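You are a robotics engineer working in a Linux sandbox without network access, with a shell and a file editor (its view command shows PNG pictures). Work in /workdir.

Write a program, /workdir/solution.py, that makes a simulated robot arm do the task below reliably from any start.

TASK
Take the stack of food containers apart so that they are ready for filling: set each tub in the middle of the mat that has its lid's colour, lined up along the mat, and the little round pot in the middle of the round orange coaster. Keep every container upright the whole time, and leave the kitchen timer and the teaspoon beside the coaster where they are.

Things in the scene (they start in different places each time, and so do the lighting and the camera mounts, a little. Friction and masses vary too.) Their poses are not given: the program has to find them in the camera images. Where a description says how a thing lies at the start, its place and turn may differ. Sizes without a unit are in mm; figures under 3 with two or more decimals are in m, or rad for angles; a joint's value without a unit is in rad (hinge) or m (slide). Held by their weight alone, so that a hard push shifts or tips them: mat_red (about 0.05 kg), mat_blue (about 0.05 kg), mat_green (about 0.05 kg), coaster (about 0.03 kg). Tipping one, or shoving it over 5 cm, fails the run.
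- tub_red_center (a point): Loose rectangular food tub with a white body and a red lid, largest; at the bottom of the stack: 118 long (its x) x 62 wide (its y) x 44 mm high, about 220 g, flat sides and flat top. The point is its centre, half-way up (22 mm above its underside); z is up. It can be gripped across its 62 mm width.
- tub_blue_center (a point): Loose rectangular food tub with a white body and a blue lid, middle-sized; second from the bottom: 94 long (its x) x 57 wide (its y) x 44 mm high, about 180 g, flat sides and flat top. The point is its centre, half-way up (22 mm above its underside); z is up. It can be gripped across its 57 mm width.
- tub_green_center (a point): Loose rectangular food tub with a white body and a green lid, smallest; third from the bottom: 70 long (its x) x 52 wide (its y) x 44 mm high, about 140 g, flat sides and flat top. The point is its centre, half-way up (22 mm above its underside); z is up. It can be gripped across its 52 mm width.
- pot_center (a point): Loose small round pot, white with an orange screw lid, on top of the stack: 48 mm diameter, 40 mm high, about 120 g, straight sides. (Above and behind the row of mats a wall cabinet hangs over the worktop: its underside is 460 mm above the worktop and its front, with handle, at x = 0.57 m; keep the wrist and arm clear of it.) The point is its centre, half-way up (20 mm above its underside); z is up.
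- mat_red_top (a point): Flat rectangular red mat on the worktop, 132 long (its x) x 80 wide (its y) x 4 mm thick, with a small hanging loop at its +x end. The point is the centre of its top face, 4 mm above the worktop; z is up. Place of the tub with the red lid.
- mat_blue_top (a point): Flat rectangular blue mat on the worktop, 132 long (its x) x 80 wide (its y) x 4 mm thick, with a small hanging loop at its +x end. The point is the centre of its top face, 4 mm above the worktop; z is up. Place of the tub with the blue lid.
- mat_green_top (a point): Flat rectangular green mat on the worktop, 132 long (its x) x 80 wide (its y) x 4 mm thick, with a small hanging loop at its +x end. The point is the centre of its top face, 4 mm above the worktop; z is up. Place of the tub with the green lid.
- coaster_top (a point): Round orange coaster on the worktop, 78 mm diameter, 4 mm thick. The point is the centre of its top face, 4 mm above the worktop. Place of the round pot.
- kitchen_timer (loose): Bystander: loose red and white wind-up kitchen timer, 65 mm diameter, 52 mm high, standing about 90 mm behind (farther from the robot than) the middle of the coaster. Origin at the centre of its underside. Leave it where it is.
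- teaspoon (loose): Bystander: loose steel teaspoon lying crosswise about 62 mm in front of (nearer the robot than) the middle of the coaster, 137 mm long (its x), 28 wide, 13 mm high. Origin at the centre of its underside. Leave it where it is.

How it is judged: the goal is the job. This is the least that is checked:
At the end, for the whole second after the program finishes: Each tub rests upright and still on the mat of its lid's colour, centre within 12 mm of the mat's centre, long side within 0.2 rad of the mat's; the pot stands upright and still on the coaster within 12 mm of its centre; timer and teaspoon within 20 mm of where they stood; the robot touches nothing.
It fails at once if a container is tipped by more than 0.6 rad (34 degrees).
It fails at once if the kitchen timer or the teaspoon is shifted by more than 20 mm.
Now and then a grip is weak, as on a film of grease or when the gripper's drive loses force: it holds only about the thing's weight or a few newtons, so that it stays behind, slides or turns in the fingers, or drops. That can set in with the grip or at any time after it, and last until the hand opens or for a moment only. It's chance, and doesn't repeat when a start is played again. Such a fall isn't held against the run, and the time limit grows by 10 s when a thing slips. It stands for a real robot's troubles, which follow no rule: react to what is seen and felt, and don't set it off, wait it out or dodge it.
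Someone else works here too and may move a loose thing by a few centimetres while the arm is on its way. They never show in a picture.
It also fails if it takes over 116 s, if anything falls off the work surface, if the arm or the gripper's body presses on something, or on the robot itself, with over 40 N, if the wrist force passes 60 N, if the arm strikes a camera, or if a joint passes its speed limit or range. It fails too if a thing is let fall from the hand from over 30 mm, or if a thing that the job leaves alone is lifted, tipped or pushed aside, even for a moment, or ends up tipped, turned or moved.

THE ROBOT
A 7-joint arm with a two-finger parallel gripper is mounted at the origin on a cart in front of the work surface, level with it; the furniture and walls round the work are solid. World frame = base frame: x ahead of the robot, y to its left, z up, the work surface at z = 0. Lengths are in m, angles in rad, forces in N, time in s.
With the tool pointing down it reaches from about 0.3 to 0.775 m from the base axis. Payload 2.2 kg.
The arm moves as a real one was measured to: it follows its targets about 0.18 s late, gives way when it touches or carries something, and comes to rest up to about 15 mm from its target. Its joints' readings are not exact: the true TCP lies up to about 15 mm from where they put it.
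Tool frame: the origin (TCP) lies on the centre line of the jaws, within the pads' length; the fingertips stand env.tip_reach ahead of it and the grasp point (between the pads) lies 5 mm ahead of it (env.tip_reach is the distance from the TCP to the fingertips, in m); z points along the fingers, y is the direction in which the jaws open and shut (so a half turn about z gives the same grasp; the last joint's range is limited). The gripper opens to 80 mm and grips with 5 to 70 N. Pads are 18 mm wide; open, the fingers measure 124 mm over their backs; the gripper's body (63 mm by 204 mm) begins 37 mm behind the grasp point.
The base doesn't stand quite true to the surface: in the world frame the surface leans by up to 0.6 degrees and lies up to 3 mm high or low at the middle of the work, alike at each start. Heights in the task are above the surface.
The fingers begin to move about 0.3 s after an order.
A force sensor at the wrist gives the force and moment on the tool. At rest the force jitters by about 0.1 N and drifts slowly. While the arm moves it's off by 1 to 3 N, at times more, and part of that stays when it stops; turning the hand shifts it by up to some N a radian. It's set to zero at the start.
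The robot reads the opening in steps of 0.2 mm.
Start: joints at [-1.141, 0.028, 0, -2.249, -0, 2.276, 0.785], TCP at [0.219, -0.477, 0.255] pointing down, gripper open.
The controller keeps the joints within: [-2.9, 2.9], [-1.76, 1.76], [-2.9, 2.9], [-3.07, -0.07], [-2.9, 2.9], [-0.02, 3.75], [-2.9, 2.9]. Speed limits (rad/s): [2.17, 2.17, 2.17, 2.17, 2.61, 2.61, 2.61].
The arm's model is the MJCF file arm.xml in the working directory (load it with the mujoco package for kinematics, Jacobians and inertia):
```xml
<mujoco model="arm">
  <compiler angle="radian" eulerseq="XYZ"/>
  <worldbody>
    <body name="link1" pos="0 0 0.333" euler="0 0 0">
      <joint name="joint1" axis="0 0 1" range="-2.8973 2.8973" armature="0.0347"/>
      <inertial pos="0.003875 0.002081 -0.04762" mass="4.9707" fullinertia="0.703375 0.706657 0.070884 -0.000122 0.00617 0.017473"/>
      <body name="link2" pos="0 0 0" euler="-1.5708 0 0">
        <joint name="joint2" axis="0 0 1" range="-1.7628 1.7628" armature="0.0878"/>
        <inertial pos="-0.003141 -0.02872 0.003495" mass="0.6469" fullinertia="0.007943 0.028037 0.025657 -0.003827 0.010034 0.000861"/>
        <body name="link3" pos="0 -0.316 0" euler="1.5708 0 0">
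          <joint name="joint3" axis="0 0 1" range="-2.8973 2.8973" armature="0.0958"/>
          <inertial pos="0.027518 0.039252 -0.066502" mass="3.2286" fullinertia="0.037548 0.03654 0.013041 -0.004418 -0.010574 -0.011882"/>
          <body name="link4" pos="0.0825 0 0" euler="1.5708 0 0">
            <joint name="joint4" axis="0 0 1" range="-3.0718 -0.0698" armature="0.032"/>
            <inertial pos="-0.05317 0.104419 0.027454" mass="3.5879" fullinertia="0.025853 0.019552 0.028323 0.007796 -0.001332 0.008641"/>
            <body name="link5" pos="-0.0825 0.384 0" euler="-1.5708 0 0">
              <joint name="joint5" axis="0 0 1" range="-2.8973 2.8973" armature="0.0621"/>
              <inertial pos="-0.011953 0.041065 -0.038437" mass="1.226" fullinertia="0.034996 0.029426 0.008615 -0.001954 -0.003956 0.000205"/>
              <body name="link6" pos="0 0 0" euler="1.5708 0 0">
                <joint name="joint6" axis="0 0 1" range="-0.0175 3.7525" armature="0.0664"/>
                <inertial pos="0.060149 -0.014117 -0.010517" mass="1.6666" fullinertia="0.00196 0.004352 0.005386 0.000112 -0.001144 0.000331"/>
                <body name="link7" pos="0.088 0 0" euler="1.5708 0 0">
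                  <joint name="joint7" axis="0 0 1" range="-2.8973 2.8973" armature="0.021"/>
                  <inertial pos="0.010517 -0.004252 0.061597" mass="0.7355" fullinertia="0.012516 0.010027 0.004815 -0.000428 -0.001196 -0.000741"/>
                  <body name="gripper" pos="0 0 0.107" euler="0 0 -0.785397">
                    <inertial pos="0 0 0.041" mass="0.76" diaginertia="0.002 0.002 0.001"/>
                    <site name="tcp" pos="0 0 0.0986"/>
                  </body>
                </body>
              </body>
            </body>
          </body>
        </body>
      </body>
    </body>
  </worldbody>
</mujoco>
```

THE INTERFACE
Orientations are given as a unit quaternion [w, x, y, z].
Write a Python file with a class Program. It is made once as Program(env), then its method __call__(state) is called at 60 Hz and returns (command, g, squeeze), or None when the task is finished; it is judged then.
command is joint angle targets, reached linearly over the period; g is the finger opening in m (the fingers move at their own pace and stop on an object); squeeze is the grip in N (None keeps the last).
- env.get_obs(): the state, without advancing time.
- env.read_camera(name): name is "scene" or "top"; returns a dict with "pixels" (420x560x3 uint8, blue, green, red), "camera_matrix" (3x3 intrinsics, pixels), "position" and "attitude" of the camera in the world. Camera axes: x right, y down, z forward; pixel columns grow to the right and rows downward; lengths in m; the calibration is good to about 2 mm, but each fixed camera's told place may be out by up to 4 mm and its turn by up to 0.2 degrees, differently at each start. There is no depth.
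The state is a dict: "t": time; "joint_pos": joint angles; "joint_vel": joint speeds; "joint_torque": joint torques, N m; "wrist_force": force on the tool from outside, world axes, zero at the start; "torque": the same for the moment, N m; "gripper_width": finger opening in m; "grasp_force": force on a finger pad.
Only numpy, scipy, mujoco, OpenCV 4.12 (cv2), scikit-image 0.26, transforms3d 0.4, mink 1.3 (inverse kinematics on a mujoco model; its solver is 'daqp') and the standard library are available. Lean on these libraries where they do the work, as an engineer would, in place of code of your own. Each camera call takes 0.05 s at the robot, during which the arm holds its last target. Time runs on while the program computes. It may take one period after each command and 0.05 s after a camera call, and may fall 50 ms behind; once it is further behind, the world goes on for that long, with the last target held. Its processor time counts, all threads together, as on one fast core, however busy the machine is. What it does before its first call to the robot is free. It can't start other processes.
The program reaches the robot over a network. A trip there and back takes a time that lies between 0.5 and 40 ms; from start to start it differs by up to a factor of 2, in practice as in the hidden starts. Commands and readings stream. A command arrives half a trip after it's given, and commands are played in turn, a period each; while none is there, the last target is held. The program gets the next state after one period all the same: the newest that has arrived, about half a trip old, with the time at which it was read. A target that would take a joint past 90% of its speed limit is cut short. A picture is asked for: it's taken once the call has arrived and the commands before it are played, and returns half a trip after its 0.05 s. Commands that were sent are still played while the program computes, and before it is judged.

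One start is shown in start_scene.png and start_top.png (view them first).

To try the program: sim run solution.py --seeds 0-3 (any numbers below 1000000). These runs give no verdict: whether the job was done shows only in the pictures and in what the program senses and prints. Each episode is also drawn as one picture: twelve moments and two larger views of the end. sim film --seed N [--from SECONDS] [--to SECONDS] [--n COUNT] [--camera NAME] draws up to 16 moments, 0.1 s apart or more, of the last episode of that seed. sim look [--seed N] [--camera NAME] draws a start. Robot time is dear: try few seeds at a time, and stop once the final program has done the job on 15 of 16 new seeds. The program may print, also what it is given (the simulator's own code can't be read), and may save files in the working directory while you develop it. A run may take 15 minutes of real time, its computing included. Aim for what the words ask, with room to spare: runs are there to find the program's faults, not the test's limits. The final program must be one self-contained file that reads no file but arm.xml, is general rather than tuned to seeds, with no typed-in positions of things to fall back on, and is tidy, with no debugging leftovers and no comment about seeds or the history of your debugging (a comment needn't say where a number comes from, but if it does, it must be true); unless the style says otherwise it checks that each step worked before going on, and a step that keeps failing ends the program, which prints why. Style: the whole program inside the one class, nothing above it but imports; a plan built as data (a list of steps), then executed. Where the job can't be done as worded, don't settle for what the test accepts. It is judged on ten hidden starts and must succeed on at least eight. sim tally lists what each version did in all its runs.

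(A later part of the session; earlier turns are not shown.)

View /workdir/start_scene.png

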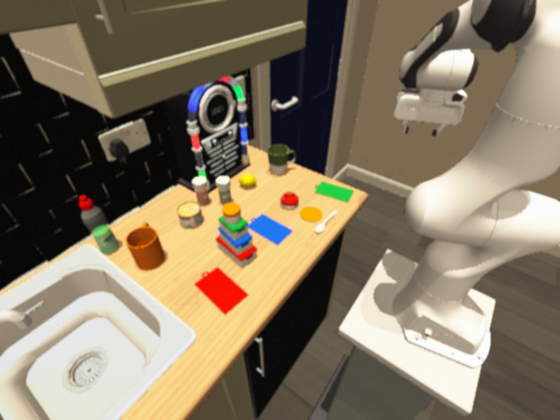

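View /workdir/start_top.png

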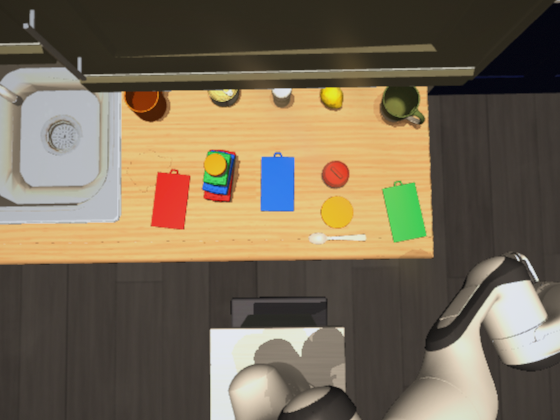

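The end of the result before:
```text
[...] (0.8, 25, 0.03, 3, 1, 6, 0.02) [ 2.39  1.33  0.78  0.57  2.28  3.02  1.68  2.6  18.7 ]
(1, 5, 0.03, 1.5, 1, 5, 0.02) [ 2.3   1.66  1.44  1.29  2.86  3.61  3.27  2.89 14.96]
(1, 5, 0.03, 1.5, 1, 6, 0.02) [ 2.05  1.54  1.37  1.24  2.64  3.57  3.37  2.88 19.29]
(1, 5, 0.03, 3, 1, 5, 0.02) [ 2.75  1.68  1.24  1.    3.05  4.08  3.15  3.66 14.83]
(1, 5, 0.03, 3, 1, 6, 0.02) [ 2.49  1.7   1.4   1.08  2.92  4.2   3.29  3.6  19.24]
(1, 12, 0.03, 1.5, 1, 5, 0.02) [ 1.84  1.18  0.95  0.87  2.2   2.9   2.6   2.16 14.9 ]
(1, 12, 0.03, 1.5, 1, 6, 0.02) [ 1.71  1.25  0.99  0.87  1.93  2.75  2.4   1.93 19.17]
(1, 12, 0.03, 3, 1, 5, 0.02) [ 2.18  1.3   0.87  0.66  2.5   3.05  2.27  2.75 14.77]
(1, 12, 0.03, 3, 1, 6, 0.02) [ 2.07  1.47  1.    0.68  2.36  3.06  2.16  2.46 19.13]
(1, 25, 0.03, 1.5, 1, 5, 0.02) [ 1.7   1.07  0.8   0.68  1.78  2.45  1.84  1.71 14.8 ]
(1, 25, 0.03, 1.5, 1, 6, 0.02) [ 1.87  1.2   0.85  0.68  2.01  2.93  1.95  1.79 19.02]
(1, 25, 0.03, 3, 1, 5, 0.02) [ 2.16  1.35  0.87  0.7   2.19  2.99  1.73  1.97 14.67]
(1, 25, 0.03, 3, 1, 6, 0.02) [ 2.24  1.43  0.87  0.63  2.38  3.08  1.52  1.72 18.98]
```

```bash
cd /workdir; cat > v5.py <<'E'
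import pickle,glob,cv2,numpy as np
fs=sorted(glob.glob('data/s*.pkl'));o=[]
for k,n,(u,v) in((2,'scene',(207,293)),(3,'scene',(257,212)),(6,'scene',(330,198)),(0,'scene',(228,283)),(3,'top',(268,174)),(6,'top',(345,228))):
    d=pickle.load(open(fs[k],'rb'));o.append(cv2.resize(d[n]['pixels'][v-42:v+42,u-40:u+40],None,fx=7,fy=7,interpolation=cv2.INTER_NEAREST))
cv2.imwrite('pics/T.png',np.vstack([np.hstack(o[:3]),np.hstack(o[3:])]))
E
python v5.py
```

View /workdir/pics/T.png

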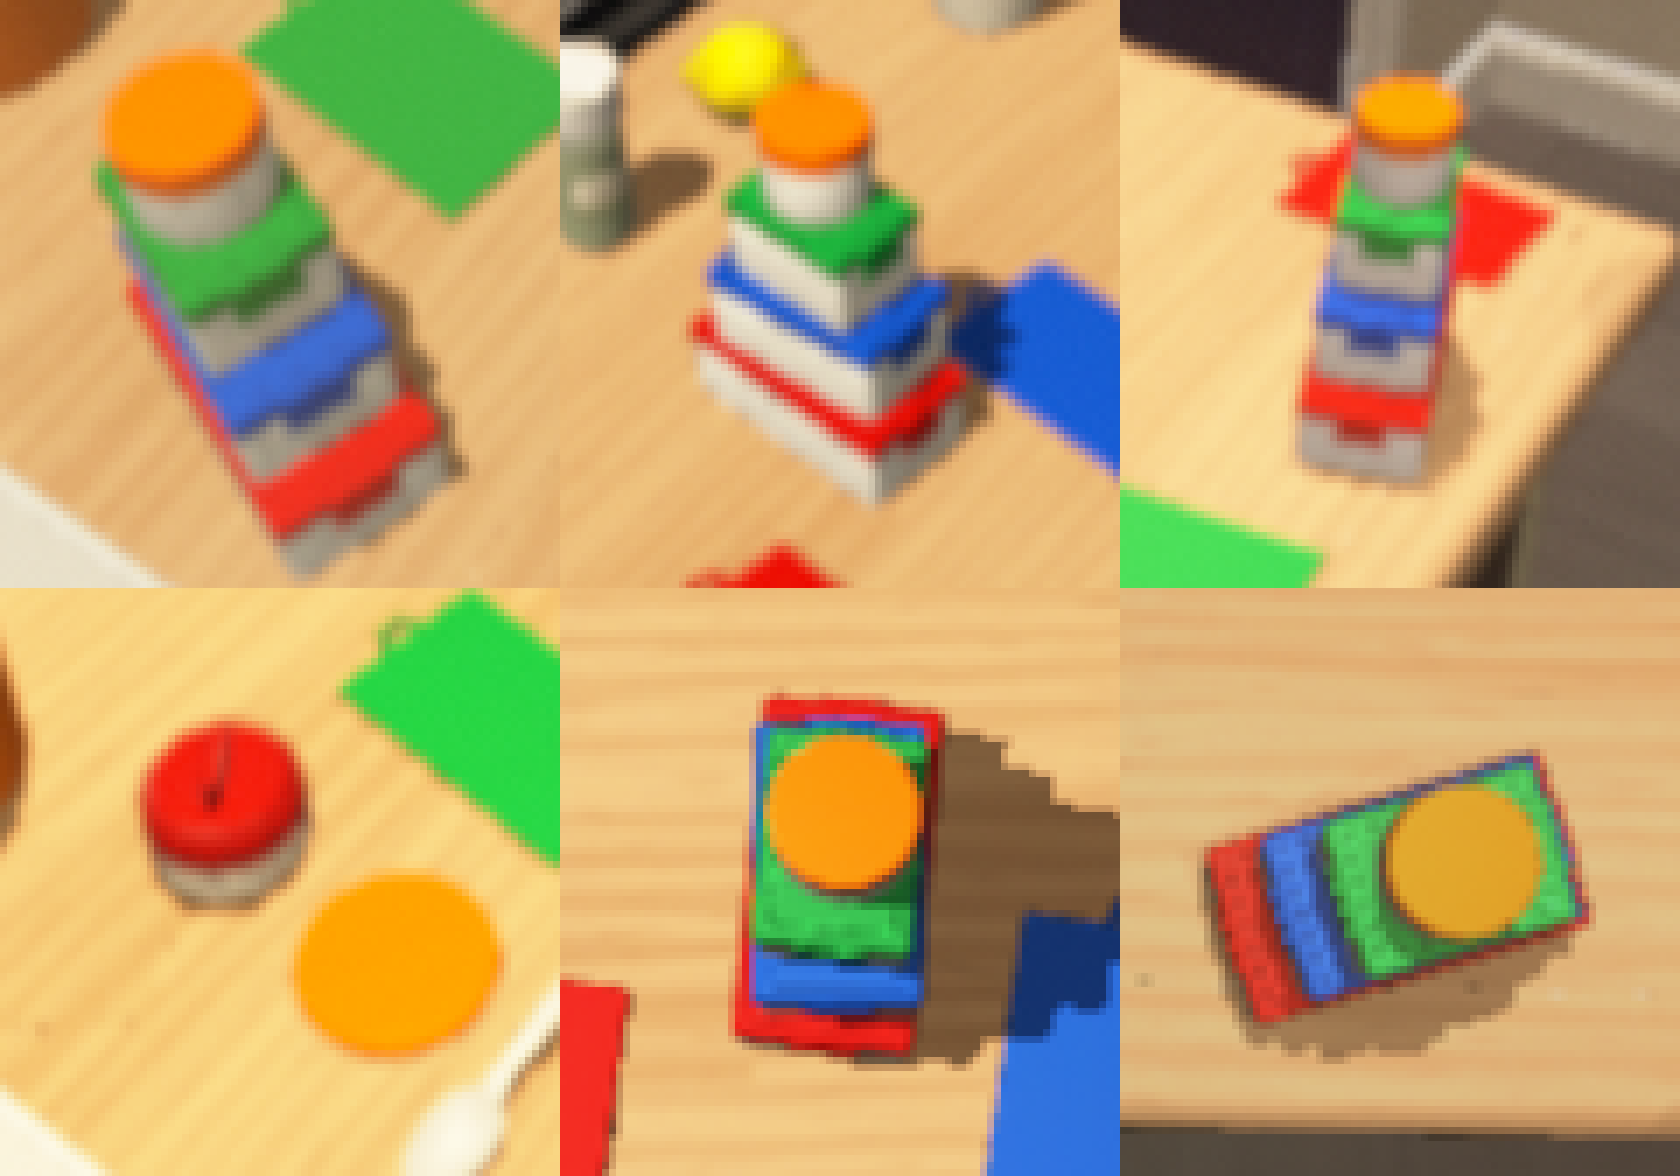

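```bash
cd /workdir; cat > solution.py <<'E'
import itertools
from collections import deque
from types import SimpleNamespace

import cv2
import mink
import mujoco
import numpy as np
from transforms3d.euler import euler2mat
from transforms3d.quaternions import quat2mat


class Program:
    """Unstacks the food containers onto their mats and the coaster.

    Poses are (x, y, z, yaw) in a work frame whose plane z = 0 is the worktop: for a
    thing the centre of its underside, for the hand the TCP, pointing straight down.
    Whatever moves the robot is a generator that yields once per control period.
    """

    class Setback(Exception):
        """A step did not work and may be tried again."""

    # name: length, width, height, depth of the coloured part, colour, round
    SHAPES = {
        "red mat": (0.132, 0.080, 0.004, 0.004, "red", False),
        "blue mat": (0.132, 0.080, 0.004, 0.004, "blue", False),
        "green mat": (0.132, 0.080, 0.004, 0.004, "green", False),
        "coaster": (0.078, 0.078, 0.004, 0.004, "orange", True),
        "timer": (0.065, 0.065, 0.044, 0.022, "red", True),
        "pot": (0.048, 0.048, 0.040, 0.008, "orange", True),
        "green tub": (0.070, 0.052, 0.044, 0.008, "green", False),
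        "blue tub": (0.094, 0.057, 0.044, 0.008, "blue", False),
        "red tub": (0.118, 0.062, 0.044, 0.008, "red", False),
    }
    TIMER_HEIGHT = 0.052  # with its knob
    # The containers, from the top of the stack down, and where they belong.
    PLACES = {"pot": "coaster", "green tub": "green mat", "blue tub": "blue mat", "red tub": "red mat"}
    WORK_AREA = ((0.30, 0.60), (-0.42, 0.44))
    CABINET_FRONT, CABINET_UNDERSIDE = 0.57, 0.46
    CLUTTER_HEIGHT = 0.12

    TRIES = 4
    DT = 1 / 60
    OPEN, SQUEEZE = 0.08, 30.0
    GRIP_DEPTH = 0.012  # TCP below the lid
    HOVER = 0.02  # fingertips above the lid before a grasp
    LIFT = 0.035  # enough for the fingers to leave a container that stays behind
    MIN_CLEARANCE, AMPLE_CLEARANCE = 0.008, 0.02
    PLACE_TOLERANCE, TURN_TOLERANCE = 0.007, 0.1
    STANDOFF_X = 0.31

    # Hand and wrist in the tool frame: the body, the dark cap on the wrist, a dark pad.
    BODY_HALF, BODY_BEHIND_TCP, FINGER_HALF, FINGER_THICKNESS = (0.0315, 0.102), 0.032, 0.011, 0.022
    CAP_BEHIND_TCP, CAP_RADIUS, WRIST_RADIUS = 0.285, 0.034, 0.045
    PAD_AHEAD, PAD_HALF, PAD_INSET = 0.005, 0.009, 0.002
    # Balls that together more than cover the arm: body, centre, radius.
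    ARM_COVER = (
        [("link2", (0, -y, 0), 0.12) for y in (0, 0.1, 0.2, 0.3)]
        + [("link4", (0, 0, 0), 0.13), ("link4", (-0.08, 0.1, 0), 0.1)]
        + [("link5", (0, 0.05, -z), 0.11) for z in (0, 0.1, 0.2)]
        + [("link6", (0.088, y, 0), 0.075) for y in (0.05, -0.02)]
        + [("gripper", (0, y, z), 0.05) for y in (-0.08, -0.03, 0.03, 0.08) for z in (-0.01, 0.04)]
        + [("gripper", (0, y, 0.09), 0.032) for y in (-0.045, 0, 0.045)]
    )

    # The arm's spring-like response and joint friction, estimated from logged motion.
    JOINT_STIFFNESS, JOINT_DAMPING = np.diag([40.0, 30, 50, 25, 35, 25, 10]), np.diag([4.0, 6, 5, 5, 3, 2, 1])
    TOOL_STIFFNESS, TOOL_DAMPING = np.diag([400.0] * 3 + [15] * 3), np.diag([37.0] * 3 + [2] * 3)
    FRICTION = np.array([0.6, 1.0, 0.5, 1.0, 0.7, 0.52, 0.45])
    DELAY_TICKS = 6
    SPEED_LIMITS = np.array([2.17] * 4 + [2.61] * 3)

    # Expected size of the calibration errors: joint readings (7), top camera (shift, turn),
    # scene camera (shift, turn), worktop (height, lean).
    CALIBRATION_SPREAD = np.array([0.007] * 7 + ([0.003] * 3 + [0.002] * 3) * 2 + [0.002, 0.006, 0.006])

    def __init__(self, env):
        self.env = env
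        self.model = mujoco.MjModel.from_xml_path("arm.xml")
        self.data = mujoco.MjData(self.model)
        self.ik = mink.Configuration(self.model)
        self.tool_task = mink.FrameTask("tcp", "site", position_cost=1.0, orientation_cost=0.5)
        # Joints 3 and 5 stay at zero, which keeps the wrist out of its singularity.
        self.posture_task = mink.PostureTask(self.model, cost=[0, 0, 1, 0, 1, 0, 0])
        self.posture_task.set_target(np.zeros(7))
        self.ik_limits = [mink.ConfigurationLimit(self.model)]

        self.things = {name: self.make_thing(name, *shape) for name, shape in self.SHAPES.items()}
        self.clutter = np.empty((0, 3))
        self.wood = {}
        self.calibration = np.zeros(len(self.CALIBRATION_SPREAD))
        self.covariance = np.diag(self.CALIBRATION_SPREAD ** 2)

        self.state = env.get_obs()
        self.command = np.array(self.state["joint_pos"])
        self.reference = deque([self.command] * self.DELAY_TICKS, maxlen=self.DELAY_TICKS)
        self.integral = np.zeros(7)
        self.integrating = True
        self.forces = deque(maxlen=12)
        self.opening = self.OPEN
        self.held = None

        self.plan = [(self.survey,), (self.calibrate_hand,)]
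        self.plan += [(self.transfer, name) for name in self.PLACES]
        self.plan += [(self.inspect,)]
        self.run = self.execute()

    def __call__(self, state):
        self.state = state
        self.forces.append(state["wrist_force"])
        target = next(self.run, None)
        if target is None:
            return None
        return self.servo(target), self.opening, self.SQUEEZE

    def say(self, text):
        print(f"[{self.state['t']:5.1f} s] {text}")

    # ------------------------------------------------------------------ the plan's steps

    def execute(self):
        for step, *args in self.plan:
            title = " ".join([step.__name__, *args])
            for _ in range(self.TRIES):
                try:
                    yield from step(*args)
                    break
                except self.Setback as setback:
                    self.say(f"{title}: {setback}")
                    yield from self.wait(0.3)
            else:
                self.say(f"stopped: '{title}' failed {self.TRIES} times")
                return
        self.say("done: every container is in its place")

    def survey(self):
        """Finds everything from above, then aligns the scene camera with the top one."""
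        yield from self.wait(0.05)
        top, scene = self.look()
        heights = {name: 0.0 for name in self.things}
        for upper, lower in reversed(list(itertools.pairwise(self.PLACES))):
            heights[upper] = heights[lower] + self.things[lower].height
        for thing in self.things.values():
            thing.pose = None
        for name, thing in self.things.items():
            fit = self.search(thing, [top], [heights[name]])
            if fit is None or fit.match < 0.7:
                raise self.Setback(f"cannot find the {name}")
            thing.pose = fit.pose
        for name in (*self.PLACES.values(), "pot"):
            self.align_cameras(self.things[name], top, scene)
        self.track([top, scene], focus=self.things)
        self.clutter = self.find_clutter(top)

    def calibrate_hand(self):
        """Shows the hand to both cameras, to learn how far the joint readings are off."""
        seen = 0
        for y in (-0.02, 0.12):
            spot = np.array([0.37, y])
            yield from self.travel([*spot, self.travel_height(), self.showing_yaw(spot)])
            yield from self.wait(0.2)
            seen += self.sight_hand(self.look())
        if seen < 3:
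            raise self.Setback("the hand was not seen well enough")

    def transfer(self, name):
        """Brings one container to its place."""
        thing, place = self.things[name], self.things[self.PLACES[name]]
        if self.held is None:
            yield from self.observe(thing)
            yield from self.pick(thing, place)
        yield from self.carry(thing, place)
        yield from self.set_down(thing, place)

    def inspect(self):
        """Looks at the result with the arm out of the way and corrects what is off."""
        containers = [self.things[name] for name in self.PLACES]
        for corrections_left in reversed(range(self.TRIES)):
            if self.held is None:
                yield from self.observe(*containers)
            errors = {name: self.misplacement(name) for name in self.PLACES}
            self.say("; ".join(f"{name} off by {1000 * shift:.1f} mm, {turn:.2f} rad"
                               for name, (shift, turn) in errors.items()))
            wrong = [name for name, (shift, turn) in errors.items()
                     if shift > self.PLACE_TOLERANCE or turn > self.TURN_TOLERANCE]
            if not wrong and self.held is None:
                return
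            if corrections_left:
                yield from self.transfer(self.held.thing.name if self.held else wrong[0])
        raise self.Setback("a container is still out of place")

    def misplacement(self, name):
        thing, place = self.things[name], self.things[self.PLACES[name]]
        turn = 0.0 if thing.round else abs(self.half_turn(thing.pose[3] - place.pose[3]))
        return np.linalg.norm(thing.pose[:3] - place.pose[:3] - [0, 0, place.height]), turn

    # ------------------------------------------------------------------ handling

    def observe(self, *things):
        """Moves to where the arm hides none of the things, and measures them."""
        self.opening = self.OPEN
        yield from self.travel(self.viewpoint(things))
        yield from self.wait(0.1)
        views = self.look()
        self.sight_hand(views)
        missing = self.track(views, focus=[thing.name for thing in things])
        if missing:
            raise self.Setback(f"cannot see the {' or the '.join(missing)} standing upright")

    def pick(self, thing, place):
        grasp = self.choose_grasp(thing, place)
        above = grasp + [0, 0, self.GRIP_DEPTH + self.env.tip_reach + self.HOVER, 0]
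        yield from self.travel(above)
        yield from self.wait(0.2)
        views = self.look()
        self.sight_hand(views)
        before = thing.pose.copy()
        self.track(views, only=[thing.name])
        if np.linalg.norm(thing.pose[:3] - before[:3]) > 0.006:
            raise self.Setback("it was moved")

        yield from self.move([above])
        if (yield from self.move([grasp], speed=0.08, touch=4.0)):
            raise self.Setback("the fingers met something on the way down")
        yield from self.wait(0.1)
        self.opening = 0.0
        yield from self.await_fingers()
        width, force = self.state["gripper_width"], self.state["grasp_force"]
        if abs(width - thing.width) > 0.004 or force < self.SQUEEZE / 2:
            yield from self.release(self.OPEN)
            raise self.Setback(f"poor grip ({1000 * width:.0f} mm, {force:.0f} N)")

        # Closing centres the container between the jaws; along them it keeps its offset.
        hand = self.hand_pose(self.state["joint_pos"])
        along = (thing.pose[:2] - hand[:2]) @ self.heading(hand[3])
        self.held = SimpleNamespace(thing=thing, width=width, along=along, below=hand[2] - thing.pose[2])
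        yield from self.move([grasp + [0, 0, self.LIFT, 0]], speed=0.12)
        yield from self.wait(0.15)

    def carry(self, thing, place):
        """Carries the container, as low as the things on the way allow, to above its place."""
        for _ in range(self.TRIES):
            goal = self.choose_placing(place)
            yield from self.move(self.carrying_route(goal + [0, 0, self.LIFT, 0]), speed=0.35)
            yield from self.wait(0.15)
            views = self.look()
            self.sight_hand(views)
            before = place.pose.copy()
            self.track(views, only=[place.name])
            if np.linalg.norm(place.pose[:2] - before[:2]) < 0.006:
                return
        raise self.Setback(f"the {place.name} keeps moving")

    def set_down(self, thing, place):
        goal = self.choose_placing(place)
        above = goal + [0, 0, self.LIFT, 0]
        yield from self.move([above])
        touched = yield from self.move([goal + [0, 0, 0.008, 0]], speed=0.07, touch=5.0)
        touched = touched or (yield from self.move([goal - [0, 0, 0.02, 0]], speed=0.04, touch=5.0))
        hand = self.hand_pose(self.state["joint_pos"])
        if not touched or hand[2] - goal[2] > 0.025:
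            yield from self.move([above])
            raise self.Setback(f"did not feel the {place.name} where it should be")
        self.say(f"{thing.name} set down")
        self.let_go(hand, place.pose[2] + place.height)
        yield from self.release(min(self.OPEN, thing.width + 0.02))
        yield from self.move([[*hand[:2], above[2] + 0.005, hand[3]]], speed=0.2)

    def let_go(self, hand, height):
        """Books the held container as standing below the hand."""
        centre = hand[:2] + self.held.along * self.heading(hand[3])
        self.held.thing.pose = np.array([*centre, height, hand[3]])
        self.held = None

    def release(self, opening):
        self.opening = opening
        yield from self.await_fingers()

    def await_fingers(self):
        """Waits until the fingers have moved and come to rest."""
        yield from self.wait(0.4)
        widths = deque(maxlen=7)
        start = self.state["gripper_width"]
        for tick in range(90):
            widths.append(self.state["gripper_width"])
            if np.ptp(widths) < 0.0005 and tick > (6 if abs(widths[-1] - start) > 0.002 else 24):
                return
            yield self.reference[-1]

    def check_grip(self):
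        if self.held and self.state["gripper_width"] < self.held.width - 0.008:
            thing = self.held.thing
            self.let_go(self.hand_pose(self.state["joint_pos"]), 0.0)
            thing.lost = True
            return self.Setback("it slipped out of the fingers")
        return None

    # ------------------------------------------------------------------ planning

    def obstacles(self, but=None):
        """Points on the top of everything that stands up from the worktop."""
        points = [self.clutter]
        for thing in self.things.values():
            if thing is not but and not thing.flat and not thing.lost:
                tops = self.posed(thing.coarse.points[thing.coarse.normals[:, 2] > 0], thing.pose)
                rim = self.posed(thing.rim, thing.pose)
                points.append(np.vstack([tops, rim]))
                if thing.name == "timer":
                    points[-1][:, 2] = self.TIMER_HEIGHT
        return np.vstack(points)

    def gaps(self, pose, points, opening):
        """Sideways and vertical gaps from each part of the hand and its load to each point."""
        parts = [(0.0, *self.BODY_HALF, self.BODY_BEHIND_TCP),
                 (0.0, self.FINGER_HALF, opening / 2 + self.FINGER_THICKNESS, -self.env.tip_reach)]
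        if self.held:
            load = self.held.thing
            parts.append((self.held.along, load.length / 2, load.width / 2, -self.held.below))
        centre, half_x, half_y, underside = np.array(parts).T[..., None]
        x, y = ((points[:, :2] - pose[:2]) @ euler2mat(0, 0, pose[3])[:2, :2]).T
        sideways = np.hypot(np.maximum(abs(x - centre) - half_x, 0), np.maximum(abs(y) - half_y, 0))
        return sideways, pose[2] + underside - points[:, 2]

    def clearance(self, pose, points, opening):
        return np.maximum(*self.gaps(pose, points, opening)).min(initial=self.AMPLE_CLEARANCE)

    def within_wrist_range(self, pose):
        return -1.9 < pose[3] - np.arctan2(pose[1], pose[0]) < 3.4

    def choose_grasp(self, thing, place):
        """The grasp with the most room round the hand; of equals, the most natural."""
        x, y, z, yaw = thing.pose
        if thing.round:
            preferred, shifts = self.showing_yaw(thing.pose[:2]), [0.0]
            yaws = preferred + np.arange(-6, 7) * np.pi / 12
        else:
            preferred, shifts = place.pose[3], np.array([0, -0.1, 0.1, -0.2, 0.2]) * thing.length
            yaws = self.half_turn(yaw) + np.array([0, np.pi, -np.pi])
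        points = self.obstacles(but=thing)
        options = []
        for turn, shift in itertools.product(yaws, shifts):
            pose = np.array([*([x, y] + shift * self.heading(turn)), z + thing.height - self.GRIP_DEPTH, turn])
            room = self.clearance(pose, points, self.OPEN)
            if self.within_wrist_range(pose) and room >= self.MIN_CLEARANCE / 2:
                options.append((room - 0.003 * abs(turn - preferred) - 0.5 * abs(shift), pose))
        if not options:
            raise self.Setback("no room for the hand round it")
        return max(options, key=lambda option: option[0])[1]

    def choose_placing(self, place):
        """The hand's pose that puts the load in the middle of its place.

        If the rest of the stack leaves the hand no room to line a tub up, the tub is set
        down turned; the final inspection then straightens it.
        """
        thing, current = self.held.thing, self.hand_pose(self.reference[-1])[3]
        points = self.obstacles(but=thing)
        options = []
        for step in range(-18, 19):
            turn = place.pose[3] + step * np.pi / 18
            centre = place.pose[:2] - self.held.along * self.heading(turn)
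            pose = np.array([*centre, place.pose[2] + place.height + self.held.below, turn])
            room = self.clearance(pose, points, min(self.OPEN, thing.width + 0.02))
            if self.within_wrist_range(pose) and room >= self.MIN_CLEARANCE:
                lined_up = not thing.round and step % 18 == 0
                options.append((lined_up + room - 0.003 * abs(turn - current), pose))
        if not options:
            raise self.Setback(f"no room for the hand at the {place.name}")
        return max(options, key=lambda option: option[0])[1]

    def carrying_route(self, goal):
        """Waypoints along the straight line to the goal that clear everything on the way."""
        start = self.hand_pose(self.reference[-1])
        points = self.obstacles(but=self.held.thing)
        line = np.linspace(start, goal, 40)
        needed = []
        for pose in line:
            sideways, vertical = self.gaps(pose, points, self.held.width)
            needed.append(max(goal[2], pose[2] + 0.03 - vertical[sideways < 0.025].min(initial=1.0)))
        high = max(*needed, start[2])
        route = [[*start[:2], high, start[3]]] if high > start[2] + 0.012 else []
        clear = min(np.flatnonzero(np.array(needed) > needed[-1] + 0.05).max(initial=-1) + 1, len(line) - 1)
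        if 0 < clear < len(line) * 0.6:
            route.append([*line[clear, :2], high, line[clear, 3]])
            high = max(needed[clear:])
        return route + [[*goal[:2], high, goal[3]], goal]

    def travel_height(self):
        tallest = max(thing.pose[2] + thing.height for thing in self.things.values())
        return max(tallest, 0.09) + self.env.tip_reach + self.HOVER + 0.005

    def showing_yaw(self, spot):
        """The hand's yaw at which the scene camera best sees between the fingers."""
        ray = spot - self.scene_position[:2]
        return np.arctan2(ray[1], ray[0]) + 0.55

    def viewpoint(self, things):
        """A pose in front of the row from which the arm hides least of the things."""
        here = self.hand_pose(self.reference[-1])
        points = np.vstack([self.posed(thing.rim, thing.pose) for thing in things])
        aim = points[:, 1].mean() if len(things) == 1 else here[1]
        spots = [(self.STANDOFF_X, y) for y in np.arange(-0.36, 0.37, 0.06)] + [(0.22, -0.45)]
        options = []
        for x, y in spots:
            pose = np.array([x, y, self.travel_height(), np.clip(here[3], -0.5, 0.5)])
            centres, radii = self.arm_cover(self.solve(pose, self.reference[-1], 4))
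            hidden = 0.0
            for camera in (self.top_position, self.scene_position):
                rays = points - camera
                rays /= np.linalg.norm(rays, axis=1, keepdims=True)
                offsets = centres - camera
                misses = (offsets ** 2).sum(1) - (rays @ offsets.T) ** 2
                hidden += (misses < (0.8 * radii) ** 2).any(1).mean()
            options.append((hidden * len(things) + 0.6 * abs(y - aim) + 0.2 * abs(y - here[1]), pose))
        return min(options, key=lambda option: option[0])[1]

    # ------------------------------------------------------------------ motion

    def travel(self, goal):
        """Moves the empty hand over everything to the goal."""
        start, goal = self.hand_pose(self.reference[-1]), np.array(goal)
        height = self.travel_height()
        route = [[*start[:2], height, start[3]]] if start[2] < height - 0.012 else []
        if goal[2] < height - 0.012:
            route.append([*goal[:2], height, goal[3]])
        yield from self.move(route + [goal])

    def move(self, route, speed=0.42, touch=None):
        """Follows waypoints with rounded corners; True if it stopped at a force of `touch`."""
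        joints = self.reference[-1]
        start = previous = self.hand_pose(joints)
        legs, end, duration = [], 0.0, 0.0
        for waypoint in np.array(route):
            following = self.solve(waypoint, joints, 4)
            distance = np.linalg.norm(waypoint[:3] - previous[:3])
            turning = (abs(following - joints) / (0.6 * self.SPEED_LIMITS)).max()
            earlier, duration = duration, max(1.875 * max(distance / speed, turning), np.sqrt(4 * distance), 0.15)
            end += duration - 0.35 * min(earlier, duration)
            legs.append((end - duration, duration, waypoint - previous))
            joints, previous = following, waypoint

        rest = np.mean(self.forces, axis=0)
        for t in np.arange(self.DT, end + self.DT, self.DT):
            pose = start + sum(self.ease((t - begin) / length) * step for begin, length, step in legs)
            yield self.solve(pose, self.reference[-1], 1)
            push = np.mean(list(self.forces)[-3:], axis=0) - rest
            setback = self.check_grip()
            if setback is None and np.linalg.norm(push) > 15:
                setback = self.Setback("the hand bumped into something")
            if setback:
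                yield from self.brake()
                raise setback
            if touch and push[2] > touch:
                self.reference.extend([np.array(self.state["joint_pos"])] * self.DELAY_TICKS)
                return True
        return False

    def brake(self):
        step = self.reference[-1] - self.reference[-2]
        for share in np.linspace(1, 0, 12):
            yield self.reference[-1] + share * step

    def wait(self, seconds):
        for _ in range(round(seconds / self.DT)):
            yield self.reference[-1]

    def servo(self, target):
        """The command that makes the soft, sticky arm follow the target closely."""
        velocity = (target - self.reference[-1]) / self.DT
        acceleration = (target - 2 * self.reference[-2] + self.reference[-4]) / (2 * self.DT) ** 2
        self.reference.append(target)
        error = self.reference[0] - self.state["joint_pos"]

        self.data.qpos[:] = target
        mujoco.mj_forward(self.model, self.data)
        jacobian, inertial = np.zeros((6, 7)), np.zeros(7)
        mujoco.mj_jacBody(self.model, self.data, jacobian[:3], jacobian[3:], self.model.body("gripper").id)
        mujoco.mj_mulM(self.model, self.data, inertial, np.clip(acceleration, -8, 8))
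        stiffness = self.JOINT_STIFFNESS + jacobian.T @ self.TOOL_STIFFNESS @ jacobian
        damping = self.JOINT_DAMPING + jacobian.T @ self.TOOL_DAMPING @ jacobian

        calm = 1 / (1 + (abs(velocity).max() / 0.3) ** 2)
        self.integral += 2.0 * calm * self.DT * stiffness @ np.clip(error, -0.02, 0.02)
        self.integral = np.clip(self.integral, -3 * self.FRICTION, 3 * self.FRICTION)
        friction = self.FRICTION * np.tanh((velocity + 15 * error) / 0.03)
        command = target + np.linalg.solve(stiffness, inertial + damping @ velocity + friction + self.integral)
        reach = 0.8 * self.SPEED_LIMITS * self.DT
        self.command = self.command + np.clip(command - self.command, -reach, reach)
        return self.command

    # ------------------------------------------------------------------ kinematics

    def tool_frame(self, joints, calibration):
        """The tool's true frame in the work frame, for the given joint readings."""
        self.data.qpos[:] = joints + calibration[:7]
        mujoco.mj_kinematics(self.model, self.data)
        site = self.data.site("tcp")
        return self.base_frame(calibration) @ self.frame(site.xmat.reshape(3, 3), site.xpos)

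    def hand_pose(self, joints):
        yaw = joints[0] - joints[6] + np.pi / 4
        return np.append(self.tool_frame(joints, self.calibration)[:3, 3], yaw)

    def solve(self, pose, joints, iterations):
        """Joint readings that put the true TCP at the pose, starting from `joints`."""
        if iterations > 1:
            here = self.hand_pose(joints)
            swing = np.arctan2(pose[1], pose[0]) - np.arctan2(here[1], here[0])
            joints = joints + [swing, 0, 0, 0, 0, 0, swing + here[3] - pose[3]]
            joints = np.clip(joints, *self.model.jnt_range.T)
        down = mink.SO3.from_matrix(euler2mat(np.pi, 0, pose[3]))
        for _ in range(iterations):
            self.ik.update(joints)
            position = self.ik.data.site("tcp").xpos + pose[:3] - self.hand_pose(joints)[:3]
            self.tool_task.set_target(mink.SE3.from_rotation_and_translation(down, position))
            joints = joints + mink.solve_ik(self.ik, [self.tool_task, self.posture_task], 1.0, "daqp",
                                            damping=1e-6, limits=self.ik_limits)
        return joints

    def arm_cover(self, joints):
        self.tool_frame(joints, self.calibration)
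        centres = [self.data.body(name).xpos + self.data.body(name).xmat.reshape(3, 3) @ centre
                   for name, centre, _ in self.ARM_COVER]
        radii = np.array([radius for *_, radius in self.ARM_COVER])
        return self.apply(self.base_frame(self.calibration), np.array(centres)), radii

    # ------------------------------------------------------------------ calibration

    def surface_frame(self, calibration):
        middle = np.array([np.mean(self.WORK_AREA[0]), 0, 0])
        return self.nudge([0, 0, calibration[19], *calibration[20:22], 0], middle)

    def base_frame(self, calibration):
        """The top camera is the reference, so its error appears as a shift of the base."""
        return self.surface_frame(calibration) @ self.nudge(calibration[7:13], self.top_position)

    def camera_frame(self, view, calibration):
        if view.name == "top":
            return self.surface_frame(calibration) @ view.frame
        return self.base_frame(calibration) @ self.nudge(calibration[13:19], view.frame[:3, 3]) @ view.frame

    def learn(self, residual, noise):
        """One Kalman update of the calibration; False if the measurement is implausible."""
        error = residual(self.calibration)
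        steps = 1e-4 * np.eye(len(self.calibration))
        slope = np.array([residual(self.calibration + step) - error for step in steps]).T / 1e-4
        spread = slope @ self.covariance @ slope.T + noise ** 2 * np.eye(len(error))
        if error @ np.linalg.solve(spread, error) > 20:
            return False
        gain = self.covariance @ slope.T @ np.linalg.inv(spread)
        self.calibration = self.calibration - gain @ error
        self.covariance = self.covariance - gain @ slope @ self.covariance
        return True

    def align_cameras(self, thing, top, scene):
        fit = self.refine(thing, self.evidence(thing, [scene]), thing.pose)
        if fit.match < 0.7 or fit.visible < 0.5:
            return
        height = thing.pose[2] + thing.height
        from_above = self.project(top, [*thing.pose[:2], height])
        from_side = self.project(scene, [*fit.pose[:2], height])
        self.learn(lambda c: self.project(scene, self.unproject(top, from_above, height, c), c) - from_side, 0.4)

    def sight_hand(self, views):
        """Corrects the calibration by the wrist's cap and a pad; returns how many were seen."""
        top, scene = views
        joints, seen = top.joints, 0
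        tool = self.tool_frame(joints, self.calibration)
        side = -np.sign((self.scene_position - tool[:3, 3]) @ tool[:3, 1])
        cap = np.array([0, 0, -self.CAP_BEHIND_TCP])
        pad = np.array([0, side * (scene.opening / 2 + self.PAD_INSET), self.PAD_AHEAD])
        for view, marker, find, noise in ((top, cap, self.find_cap, 0.4), (scene, pad, self.find_pad, 0.4)):
            pixel = find(view, self.tool_frame(joints, self.calibration), marker)
            if pixel is not None:
                seen += self.learn(
                    lambda c: self.project(view, self.apply(self.tool_frame(joints, c), marker), c) - pixel, noise)
        return seen

    def find_cap(self, view, tool, marker):
        """The centre of the dark disc on top of the wrist, as the best dark-to-light ring."""
        centre = self.apply(tool, marker)
        guess = self.project(view, centre)
        radius = np.linalg.norm(self.project(view, centre + [0, self.CAP_RADIUS, 0]) - guess)
        angles = np.linspace(0, 2 * np.pi, 48, endpoint=False)
        ring = np.c_[np.cos(angles), np.sin(angles)]
        shade = cv2.GaussianBlur(np.log(view.value + np.float32(10)), (0, 0), 0.7)
        for step, count in ((1.0, 14), (0.1, 10)):
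            tries = guess + step * self.grid(count, 2)
            outer, inner = (self.sample(shade, tries[:, None] + (radius + d) * ring) for d in (1.2, -1.2))
            best = (outer - inner).mean(1).argmax()
            guess = tries[best]
        return guess if np.percentile((outer - inner)[best], 20) > 0.15 else None

    def find_pad(self, view, tool, marker):
        """The centre of the dark pad that faces the camera, if it is in full view."""
        if self.held:
            return None
        corners = marker + self.PAD_HALF * np.array([[-1, 0, -1], [-1, 0, 1], [1, 0, 1], [1, 0, -1]])
        corners = self.project(view, self.apply(tool, corners)).astype(np.float32)
        area, guess = cv2.contourArea(corners), corners.mean(0)
        _, _, stats, centres = cv2.connectedComponentsWithStats((view.value < 75).astype(np.uint8))
        distances = np.linalg.norm(centres - guess, axis=1)
        nearest = np.nanargmin(distances)
        if distances[nearest] < 12 and 0.7 * area < stats[nearest, cv2.CC_STAT_AREA] < 2.2 * area:
            return centres[nearest]
        return None

    # ------------------------------------------------------------------ seeing things

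    def look(self):
        """Takes both pictures and sorts their pixels by colour."""
        views = []
        for name in ("top", "scene"):
            shot = self.env.read_camera(name)
            views.append(SimpleNamespace(
                name=name, matrix=np.array(shot["camera_matrix"]), pixels=shot["pixels"],
                frame=self.frame(quat2mat(shot["attitude"]), shot["position"]),
                joints=np.array(self.state["joint_pos"]), opening=self.state["gripper_width"]))
        self.top_position, self.scene_position = (view.frame[:3, 3] for view in views)
        for view in views:
            self.classify(view)
        return views

    def classify(self, view):
        hue, saturation, view.value = cv2.split(cv2.cvtColor(view.pixels, cv2.COLOR_BGR2HSV))
        if view.name not in self.wood:
            spots = self.project(view, np.c_[self.area_grid(0.02), np.zeros(len(self.area_grid(0.02)))])[None]
            self.wood[view.name] = [np.median(self.sample(channel, spots)) for channel in (hue, saturation)]
        wood_hue, wood_saturation = self.wood[view.name]
        vivid = (saturation > 90) & (view.value > 40)
        view.colours = {
            "red": vivid & ((hue < 7) | (hue > 170)),
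            "green": vivid & (hue > 42) & (hue < 85),
            "blue": vivid & (hue > 95) & (hue < 128),
            "orange": (hue >= 9) & (hue < 28) & (saturation > wood_saturation + 45) & (view.value > 90),
            "white": saturation < 0.65 * wood_saturation,
            "wood": (abs(hue - wood_hue) < 7) & (abs(saturation - wood_saturation - 8) < 36),
        }
        cover = np.zeros(hue.shape, np.uint8)
        centres, radii = self.arm_cover(view.joints)
        depths = self.apply(np.linalg.inv(self.camera_frame(view, self.calibration)), centres)[:, 2]
        for pixel, radius, depth in zip(self.project(view, centres), radii, depths):
            if depth > radius:
                cv2.circle(cover, pixel.astype(int), int(1.1 * view.matrix[0, 0] * radius / depth), 1, -1)
        colourless = view.colours["white"] | (view.value < 70)
        view.arm = cv2.dilate(cover * colourless, np.ones((3, 3), np.uint8)) > 0

    def find_clutter(self, top):
        """Obstacle points for whatever stands on the worktop behind the row."""
        spots = np.array(list(itertools.product(np.arange(0.56, 0.70, 0.005), np.arange(-0.34, 0.36, 0.005))))
        other = ~top.colours["wood"]
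        for thing in self.things.values():
            other &= ~self.silhouette(thing, top, 7)
        other = cv2.morphologyEx(other.astype(np.uint8), cv2.MORPH_OPEN, np.ones((3, 3), np.uint8))
        pixels = self.project(top, np.c_[spots, np.full(len(spots), self.CLUTTER_HEIGHT / 2)])
        spots = spots[self.sample(other, pixels[None])[0] > 0]
        return np.c_[spots, np.full(len(spots), self.CLUTTER_HEIGHT)]

    def track(self, views, focus=(), only=None):
        """Updates the things' poses, highest first; returns the names in focus not found.

        A thing in focus is measured afresh; any other keeps its pose unless the pictures
        clearly show it elsewhere.
        """
        missing = []
        for name in only or sorted(self.things, key=lambda n: -self.things[n].pose[2]):
            thing = self.things[name]
            evidence = self.evidence(thing, views)
            old = self.assess(thing, evidence, thing.pose)
            fit = old if old.match > 0.9 and name not in (only or focus) else self.refine(thing, evidence, thing.pose)
            if thing.lost or fit.match < 0.75:
                fits = [fit, self.search(thing, views, [thing.pose[2]])]
                if name in focus and name in self.PLACES:
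                    fits.append(self.search(thing, views, None))
                fit = max(filter(None, fits), key=lambda candidate: candidate.score)
            if fit.match < 0.7 or fit.visible < 0.2:
                missing += [name] if name in focus else []
            elif name in focus or fit.score - old.score > 40:
                if np.linalg.norm(fit.pose[:2] - thing.pose[:2]) > 0.012 and not thing.lost:
                    self.say(f"the {name} has moved")
                thing.pose, thing.lost = fit.pose, False
        return missing

    def search(self, thing, views, heights):
        """The best fit anywhere in the work area, at the given heights or on any support."""
        evidence = self.evidence(thing, views)
        spots = self.area_grid(0.008)
        levels = [np.full(len(spots), z) for z in heights] if heights else [self.support(thing, spots)]
        spots = np.vstack([np.c_[spots, level] for level in levels])
        top, hidden = evidence[0].view, evidence[0].hidden
        pixels = self.project(top, spots + [0, 0, thing.height])[None]
        near = cv2.dilate(top.colours[thing.colour].astype(np.uint8), np.ones((7, 7), np.uint8))
        likely = self.sample(near, pixels)[0] > 0
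        if thing.pose is not None:
            likely |= self.sample(hidden, pixels)[0] > 0.5
            likely &= np.linalg.norm(spots[:, :2] - thing.pose[:2], axis=1) < (0.25 if thing.lost else 0.08)
        elif not thing.flat and thing.name in self.PLACES and thing.name != "pot":
            likely = np.linalg.norm(spots[:, :2] - self.things["pot"].pose[:2], axis=1) < 0.035
        yaws = [0.0] if thing.round else np.arange(-6, 6) * np.pi / 12
        poses = np.array([[*spot, yaw] for spot in spots[likely] for yaw in yaws])
        if not len(poses):
            return None
        scores = np.concatenate([self.score(thing.coarse, evidence, poses[i:i + 300])
                                 for i in range(0, len(poses), 300)])
        return self.refine(thing, evidence, poses[scores.argmax()])

    def support(self, thing, spots):
        """The height of whatever else is on top at each spot."""
        heights = np.zeros(len(spots))
        for other in self.things.values():
            if other is not thing and not other.lost:
                local = (spots - other.pose[:2]) @ euler2mat(0, 0, other.pose[3])[:2, :2]
                inside = (abs(local) < [other.length / 2, other.width / 2]).all(1)
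                heights = np.maximum(heights, inside * (other.pose[2] + other.height))
        return heights

    def refine(self, thing, evidence, pose):
        """Climbs from the pose to the nearest best fit."""
        moves = np.insert(self.grid(1, 3), 2, 0, axis=1) * [1, 1, 1, 2 / thing.length]
        moves = moves[moves[:, 3] == 0] if thing.round else moves
        moves = moves[np.argsort(abs(moves).sum(1))]
        for step in (0.003, 0.0012, 0.0005):
            for _ in range(8):
                best = self.score(thing.fine, evidence, pose + step * moves).argmax()
                pose = pose + step * moves[best]
                if best == 0:
                    break
        return self.assess(thing, evidence, np.append(pose[:3], self.half_turn(pose[3])))

    def assess(self, thing, evidence, pose):
        """How much of the thing is in view at this pose, and how much of that looks right."""
        total = visible = right = 0.0
        for item in evidence:
            pixels, areas, lid = self.render(thing.fine, item.view, pose[None])
            shown = areas * (1 - self.sample(item.hidden, pixels))
            colour, white = (self.sample(item.view.colours[c].astype(np.float32), pixels)
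                             for c in (thing.colour, "white"))
            total += areas.sum()
            visible += shown.sum()
            right += (shown * np.where(lid, colour, white)).sum()
        return SimpleNamespace(pose=pose, score=self.score(thing.fine, evidence, pose[None])[0],
                               visible=visible / total, match=right / visible if visible > 10 else 1.0)

    def score(self, samples, evidence, poses):
        """For each pose, the pixels that speak for the thing being there less those against."""
        total = 0.0
        for item in evidence:
            pixels, areas, lid = self.render(samples, item.view, poses)
            votes = self.sample(item.votes, pixels)
            total = total + (areas * np.where(lid, votes[..., 0], votes[..., 1])).sum(1)
        return total

    def render(self, samples, view, poses):
        """The surface samples' pixels for each pose, and the picture area that each covers."""
        camera = self.camera_frame(view, self.calibration)
        cos, sin = np.cos(poses[:, 3]), np.sin(poses[:, 3])
        turns = np.zeros((len(poses), 3, 3))
        turns[:, 0, 0], turns[:, 0, 1], turns[:, 1, 0], turns[:, 1, 1], turns[:, 2, 2] = cos, sin, -sin, cos, 1
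        turns = turns @ camera[:3, :3]
        centres = (poses[:, None, :3] - camera[:3, 3]) @ camera[:3, :3]
        points = samples.points @ (turns @ view.matrix.T) + centres @ view.matrix.T
        facing = -(centres @ turns.transpose(0, 2, 1))[:, 0] @ samples.normals.T - samples.offsets
        areas = np.maximum(facing, 0) * samples.areas * view.matrix[0, 0] ** 2 / centres[..., 2] ** 3
        return points[..., :2] / points[..., 2:], areas, samples.lid

    def evidence(self, thing, views):
        """Per view, each pixel's vote on being the thing's coloured or white part.

        Pixels hidden by the arm or by other things abstain, as do those whose colour
        another thing accounts for.
        """
        items = []
        for view in views:
            hidden, explained = view.arm.copy(), np.zeros_like(view.arm)
            for other in self.things.values():
                if other is thing or other.pose is None or other.lost:
                    continue
                if self.held and other is self.held.thing:
                    hand = self.hand_pose(view.joints)
                    hidden |= self.silhouette(other, view, 7, hand - [0, 0, self.held.below, 0])
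                elif self.in_front(other, thing, view):
                    hidden |= self.silhouette(other, view, 3)
                elif other.colour == thing.colour:
                    explained |= self.silhouette(other, view, 3)
            colour = np.where(view.colours[thing.colour], ~explained, np.float32(-1))
            white = np.where(view.colours["white"], np.float32(1), np.float32(-1))
            votes = cv2.GaussianBlur(cv2.merge([colour * ~hidden, white * ~hidden]), (5, 5), 0.8)
            items.append(SimpleNamespace(view=view, votes=votes, hidden=hidden.astype(np.float32)))
        return items

    def in_front(self, other, thing, view):
        if other.flat or thing.flat or thing.pose is None:
            return not other.flat
        rise = other.pose[2] - thing.pose[2]
        if abs(rise) > 0.02 and np.linalg.norm(other.pose[:2] - thing.pose[:2]) < 0.06 and not thing.lost:
            return rise > 0
        camera = view.frame[:2, 3]
        return not thing.lost and np.linalg.norm(other.pose[:2] - camera) < np.linalg.norm(thing.pose[:2] - camera)

    def silhouette(self, thing, view, margin, pose=None):
        corners = np.vstack([thing.rim, thing.rim * [1, 1, 0]])
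        pixels = self.project(view, self.posed(corners, thing.pose if pose is None else pose))
        mask = np.zeros(view.value.shape, np.uint8)
        cv2.fillConvexPoly(mask, cv2.convexHull(np.round(8 * pixels).astype(np.int32)), 1, shift=3)
        return cv2.dilate(mask, np.ones((margin, margin), np.uint8)) > 0

    def make_thing(self, name, length, width, height, lid_depth, colour, is_round):
        thing = SimpleNamespace(name=name, length=length, width=width, height=height, lid_depth=lid_depth,
                                colour=colour, round=is_round, flat=height < 0.01, pose=None, lost=False)
        thing.fine, thing.coarse = self.sample_surface(thing, 0.003), self.sample_surface(thing, 0.009)
        rim = self.outline(thing, 0.005)[0]
        thing.rim = np.c_[rim, np.full(len(rim), height)]
        return thing

    def outline(self, thing, spacing):
        """Points round the thing's edge, their outward normals and the edge length of each."""
        if thing.round:
            angles, step = self.cells(2 * np.pi, spacing / (thing.width / 2))
            normals = np.c_[np.cos(angles), np.sin(angles)]
            return normals * thing.width / 2, normals, np.full(len(angles), step * thing.width / 2)
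        size, rows = np.array([thing.length, thing.width]), []
        for normal in np.array([[1, 0], [-1, 0], [0, 1], [0, -1]]):
            along = abs(normal[::-1])
            offsets, step = self.cells(size @ along, spacing)
            rows += [[*(normal * size / 2 + offset * along), *normal, step] for offset in offsets]
        rows = np.array(rows)
        return rows[:, :2], rows[:, 2:4], rows[:, 4]

    def sample_surface(self, thing, spacing):
        (xs, dx), (ys, dy) = self.cells(thing.length, spacing), self.cells(thing.width, spacing)
        rows = [[x, y, thing.height, 0, 0, 1, dx * dy] for x in xs for y in ys
                if not thing.round or np.hypot(x, y) < thing.width / 2]
        split = thing.height - thing.lid_depth
        for low, high in ((0, split), (split, thing.height)):
            if high > low:
                zs, dz = self.cells(high - low, spacing)
                rows += [[*point, z + (low + high) / 2, *normal, 0, step * dz]
                         for point, normal, step in zip(*self.outline(thing, spacing)) for z in zs]
        rows = np.array(rows)
        points, normals = rows[:, :3], rows[:, 3:6]
        return SimpleNamespace(points=points, normals=normals, offsets=(points * normals).sum(1),
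                               areas=rows[:, 6], lid=points[:, 2] > split)

    # ------------------------------------------------------------------ geometry

    def project(self, view, points, calibration=None):
        camera = self.camera_frame(view, self.calibration if calibration is None else calibration)
        rays = (points - camera[:3, 3]) @ camera[:3, :3] @ view.matrix.T
        return rays[..., :2] / rays[..., 2:]

    def unproject(self, view, pixel, height, calibration):
        camera = self.camera_frame(view, calibration)
        ray = camera[:3, :3] @ np.linalg.solve(view.matrix, [*pixel, 1])
        return camera[:3, 3] + ray * (height - camera[2, 3]) / ray[2]

    def area_grid(self, spacing):
        return np.array(list(itertools.product(*(np.arange(*span, spacing) for span in self.WORK_AREA))))

    def nudge(self, motion, pivot):
        """The rigid motion (shift, rotation vector) about a pivot."""
        rotation = cv2.Rodrigues(np.array(motion[3:], float))[0]
        return self.frame(rotation, pivot - rotation @ pivot + motion[:3])

    @staticmethod
    def frame(rotation, position):
        matrix = np.eye(4)
        matrix[:3, :3], matrix[:3, 3] = rotation, position
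        return matrix

    @staticmethod
    def apply(frame, points):
        return points @ frame[:3, :3].T + frame[:3, 3]

    @staticmethod
    def posed(points, pose):
        return points @ euler2mat(0, 0, pose[3]).T + pose[:3]

    @staticmethod
    def sample(image, pixels):
        return cv2.remap(image, pixels.astype(np.float32), None, cv2.INTER_LINEAR)

    @staticmethod
    def cells(length, spacing):
        """Centres of equal cells across a length centred on zero, and the cells' size."""
        count = max(1, round(length / spacing))
        return (np.arange(count) - (count - 1) / 2) * length / count, length / count

    @staticmethod
    def grid(count, dimensions):
        return np.array(list(itertools.product(range(-count, count + 1), repeat=dimensions)), float)

    @staticmethod
    def heading(yaw):
        return np.array([np.cos(yaw), np.sin(yaw)])

    @staticmethod
    def half_turn(angle):
        return (angle + np.pi / 2) % np.pi - np.pi / 2

    @staticmethod
    def ease(share):
        share = min(max(share, 0.0), 1.0)
        return share ** 3 * (10 - 15 * share + 6 * share ** 2)
E
cat > off.py <<'E'
import pickle,glob,cv2,numpy as np,time,sys
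from solution import Program
np.set_printoptions(precision=4,suppress=True,linewidth=170)
class Env:
    tip_reach=.0136
    def __init__(s,d): s.d=d
    def get_obs(s): return s.d['obs']
    def read_camera(s,n): return s.d[n]
def draw(P,views,Z=3):
    o=[]
    for v,(a,b,c,d) in zip(views,((70,290,100,470),(130,350,140,410))):
        im=v.pixels.copy();im[v.arm]=im[v.arm]//2+np.uint8([100,0,100])
        im=cv2.resize(im,None,fx=Z,fy=Z,interpolation=cv2.INTER_CUBIC)
        for t in P.things.values():
            if t.pose is None: continue
            u=(P.project(v,P.posed(t.rim,t.pose))+.5)*Z-.5
            cv2.polylines(im,[cv2.convexHull((u*8).astype(np.int32))],True,(0,0,0),1,cv2.LINE_AA,3)
        if v.name=='top' and len(P.clutter):
            for u in (P.project(v,P.clutter*[1,1,.5])+.5)*Z: cv2.circle(im,u.astype(int),1,(255,0,255),-1)
        o.append(im[a*Z:b*Z,c*Z:d*Z])
    return np.hstack(o)
if __name__=='__main__':
  out=[]
  for f in sorted(glob.glob('data/s*.pkl')):
    P=Program(Env(pickle.load(open(f,'rb'))));t=time.process_time()
    for _ in P.survey(): pass
    print(f,round(time.process_time()-t,2),P.calibration[13:]*1e3)
    V=P.look()
    for n,th in P.things.items():
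        a=[P.refine(th,P.evidence(th,[v]),th.pose) for v in V]
        print('  %-10s'%n,th.pose,'match %.2f %.2f vis %.2f %.2f'%(a[0].match,a[1].match,a[0].visible,a[1].visible),*[((x.pose-th.pose)*1e3)[[0,1,3]].round(1) for x in a])
    out.append(draw(P,V))
  cv2.imwrite('pics/T.png',np.vstack(out[:4]));cv2.imwrite('pics/S.png',np.vstack(out[4:]))
E
OMP_NUM_THREADS=1 python off.py
```

```text
Traceback (most recent call last):
  File "/workdir/off.py", line 26, in <module>
    for _ in P.survey(): pass
             ~~~~~~~~^^
  File "/workdir/solution.py", line 149, in survey
    raise self.Setback(f"cannot find the {name}")
solution.Program.Setback: cannot find the green tub
```

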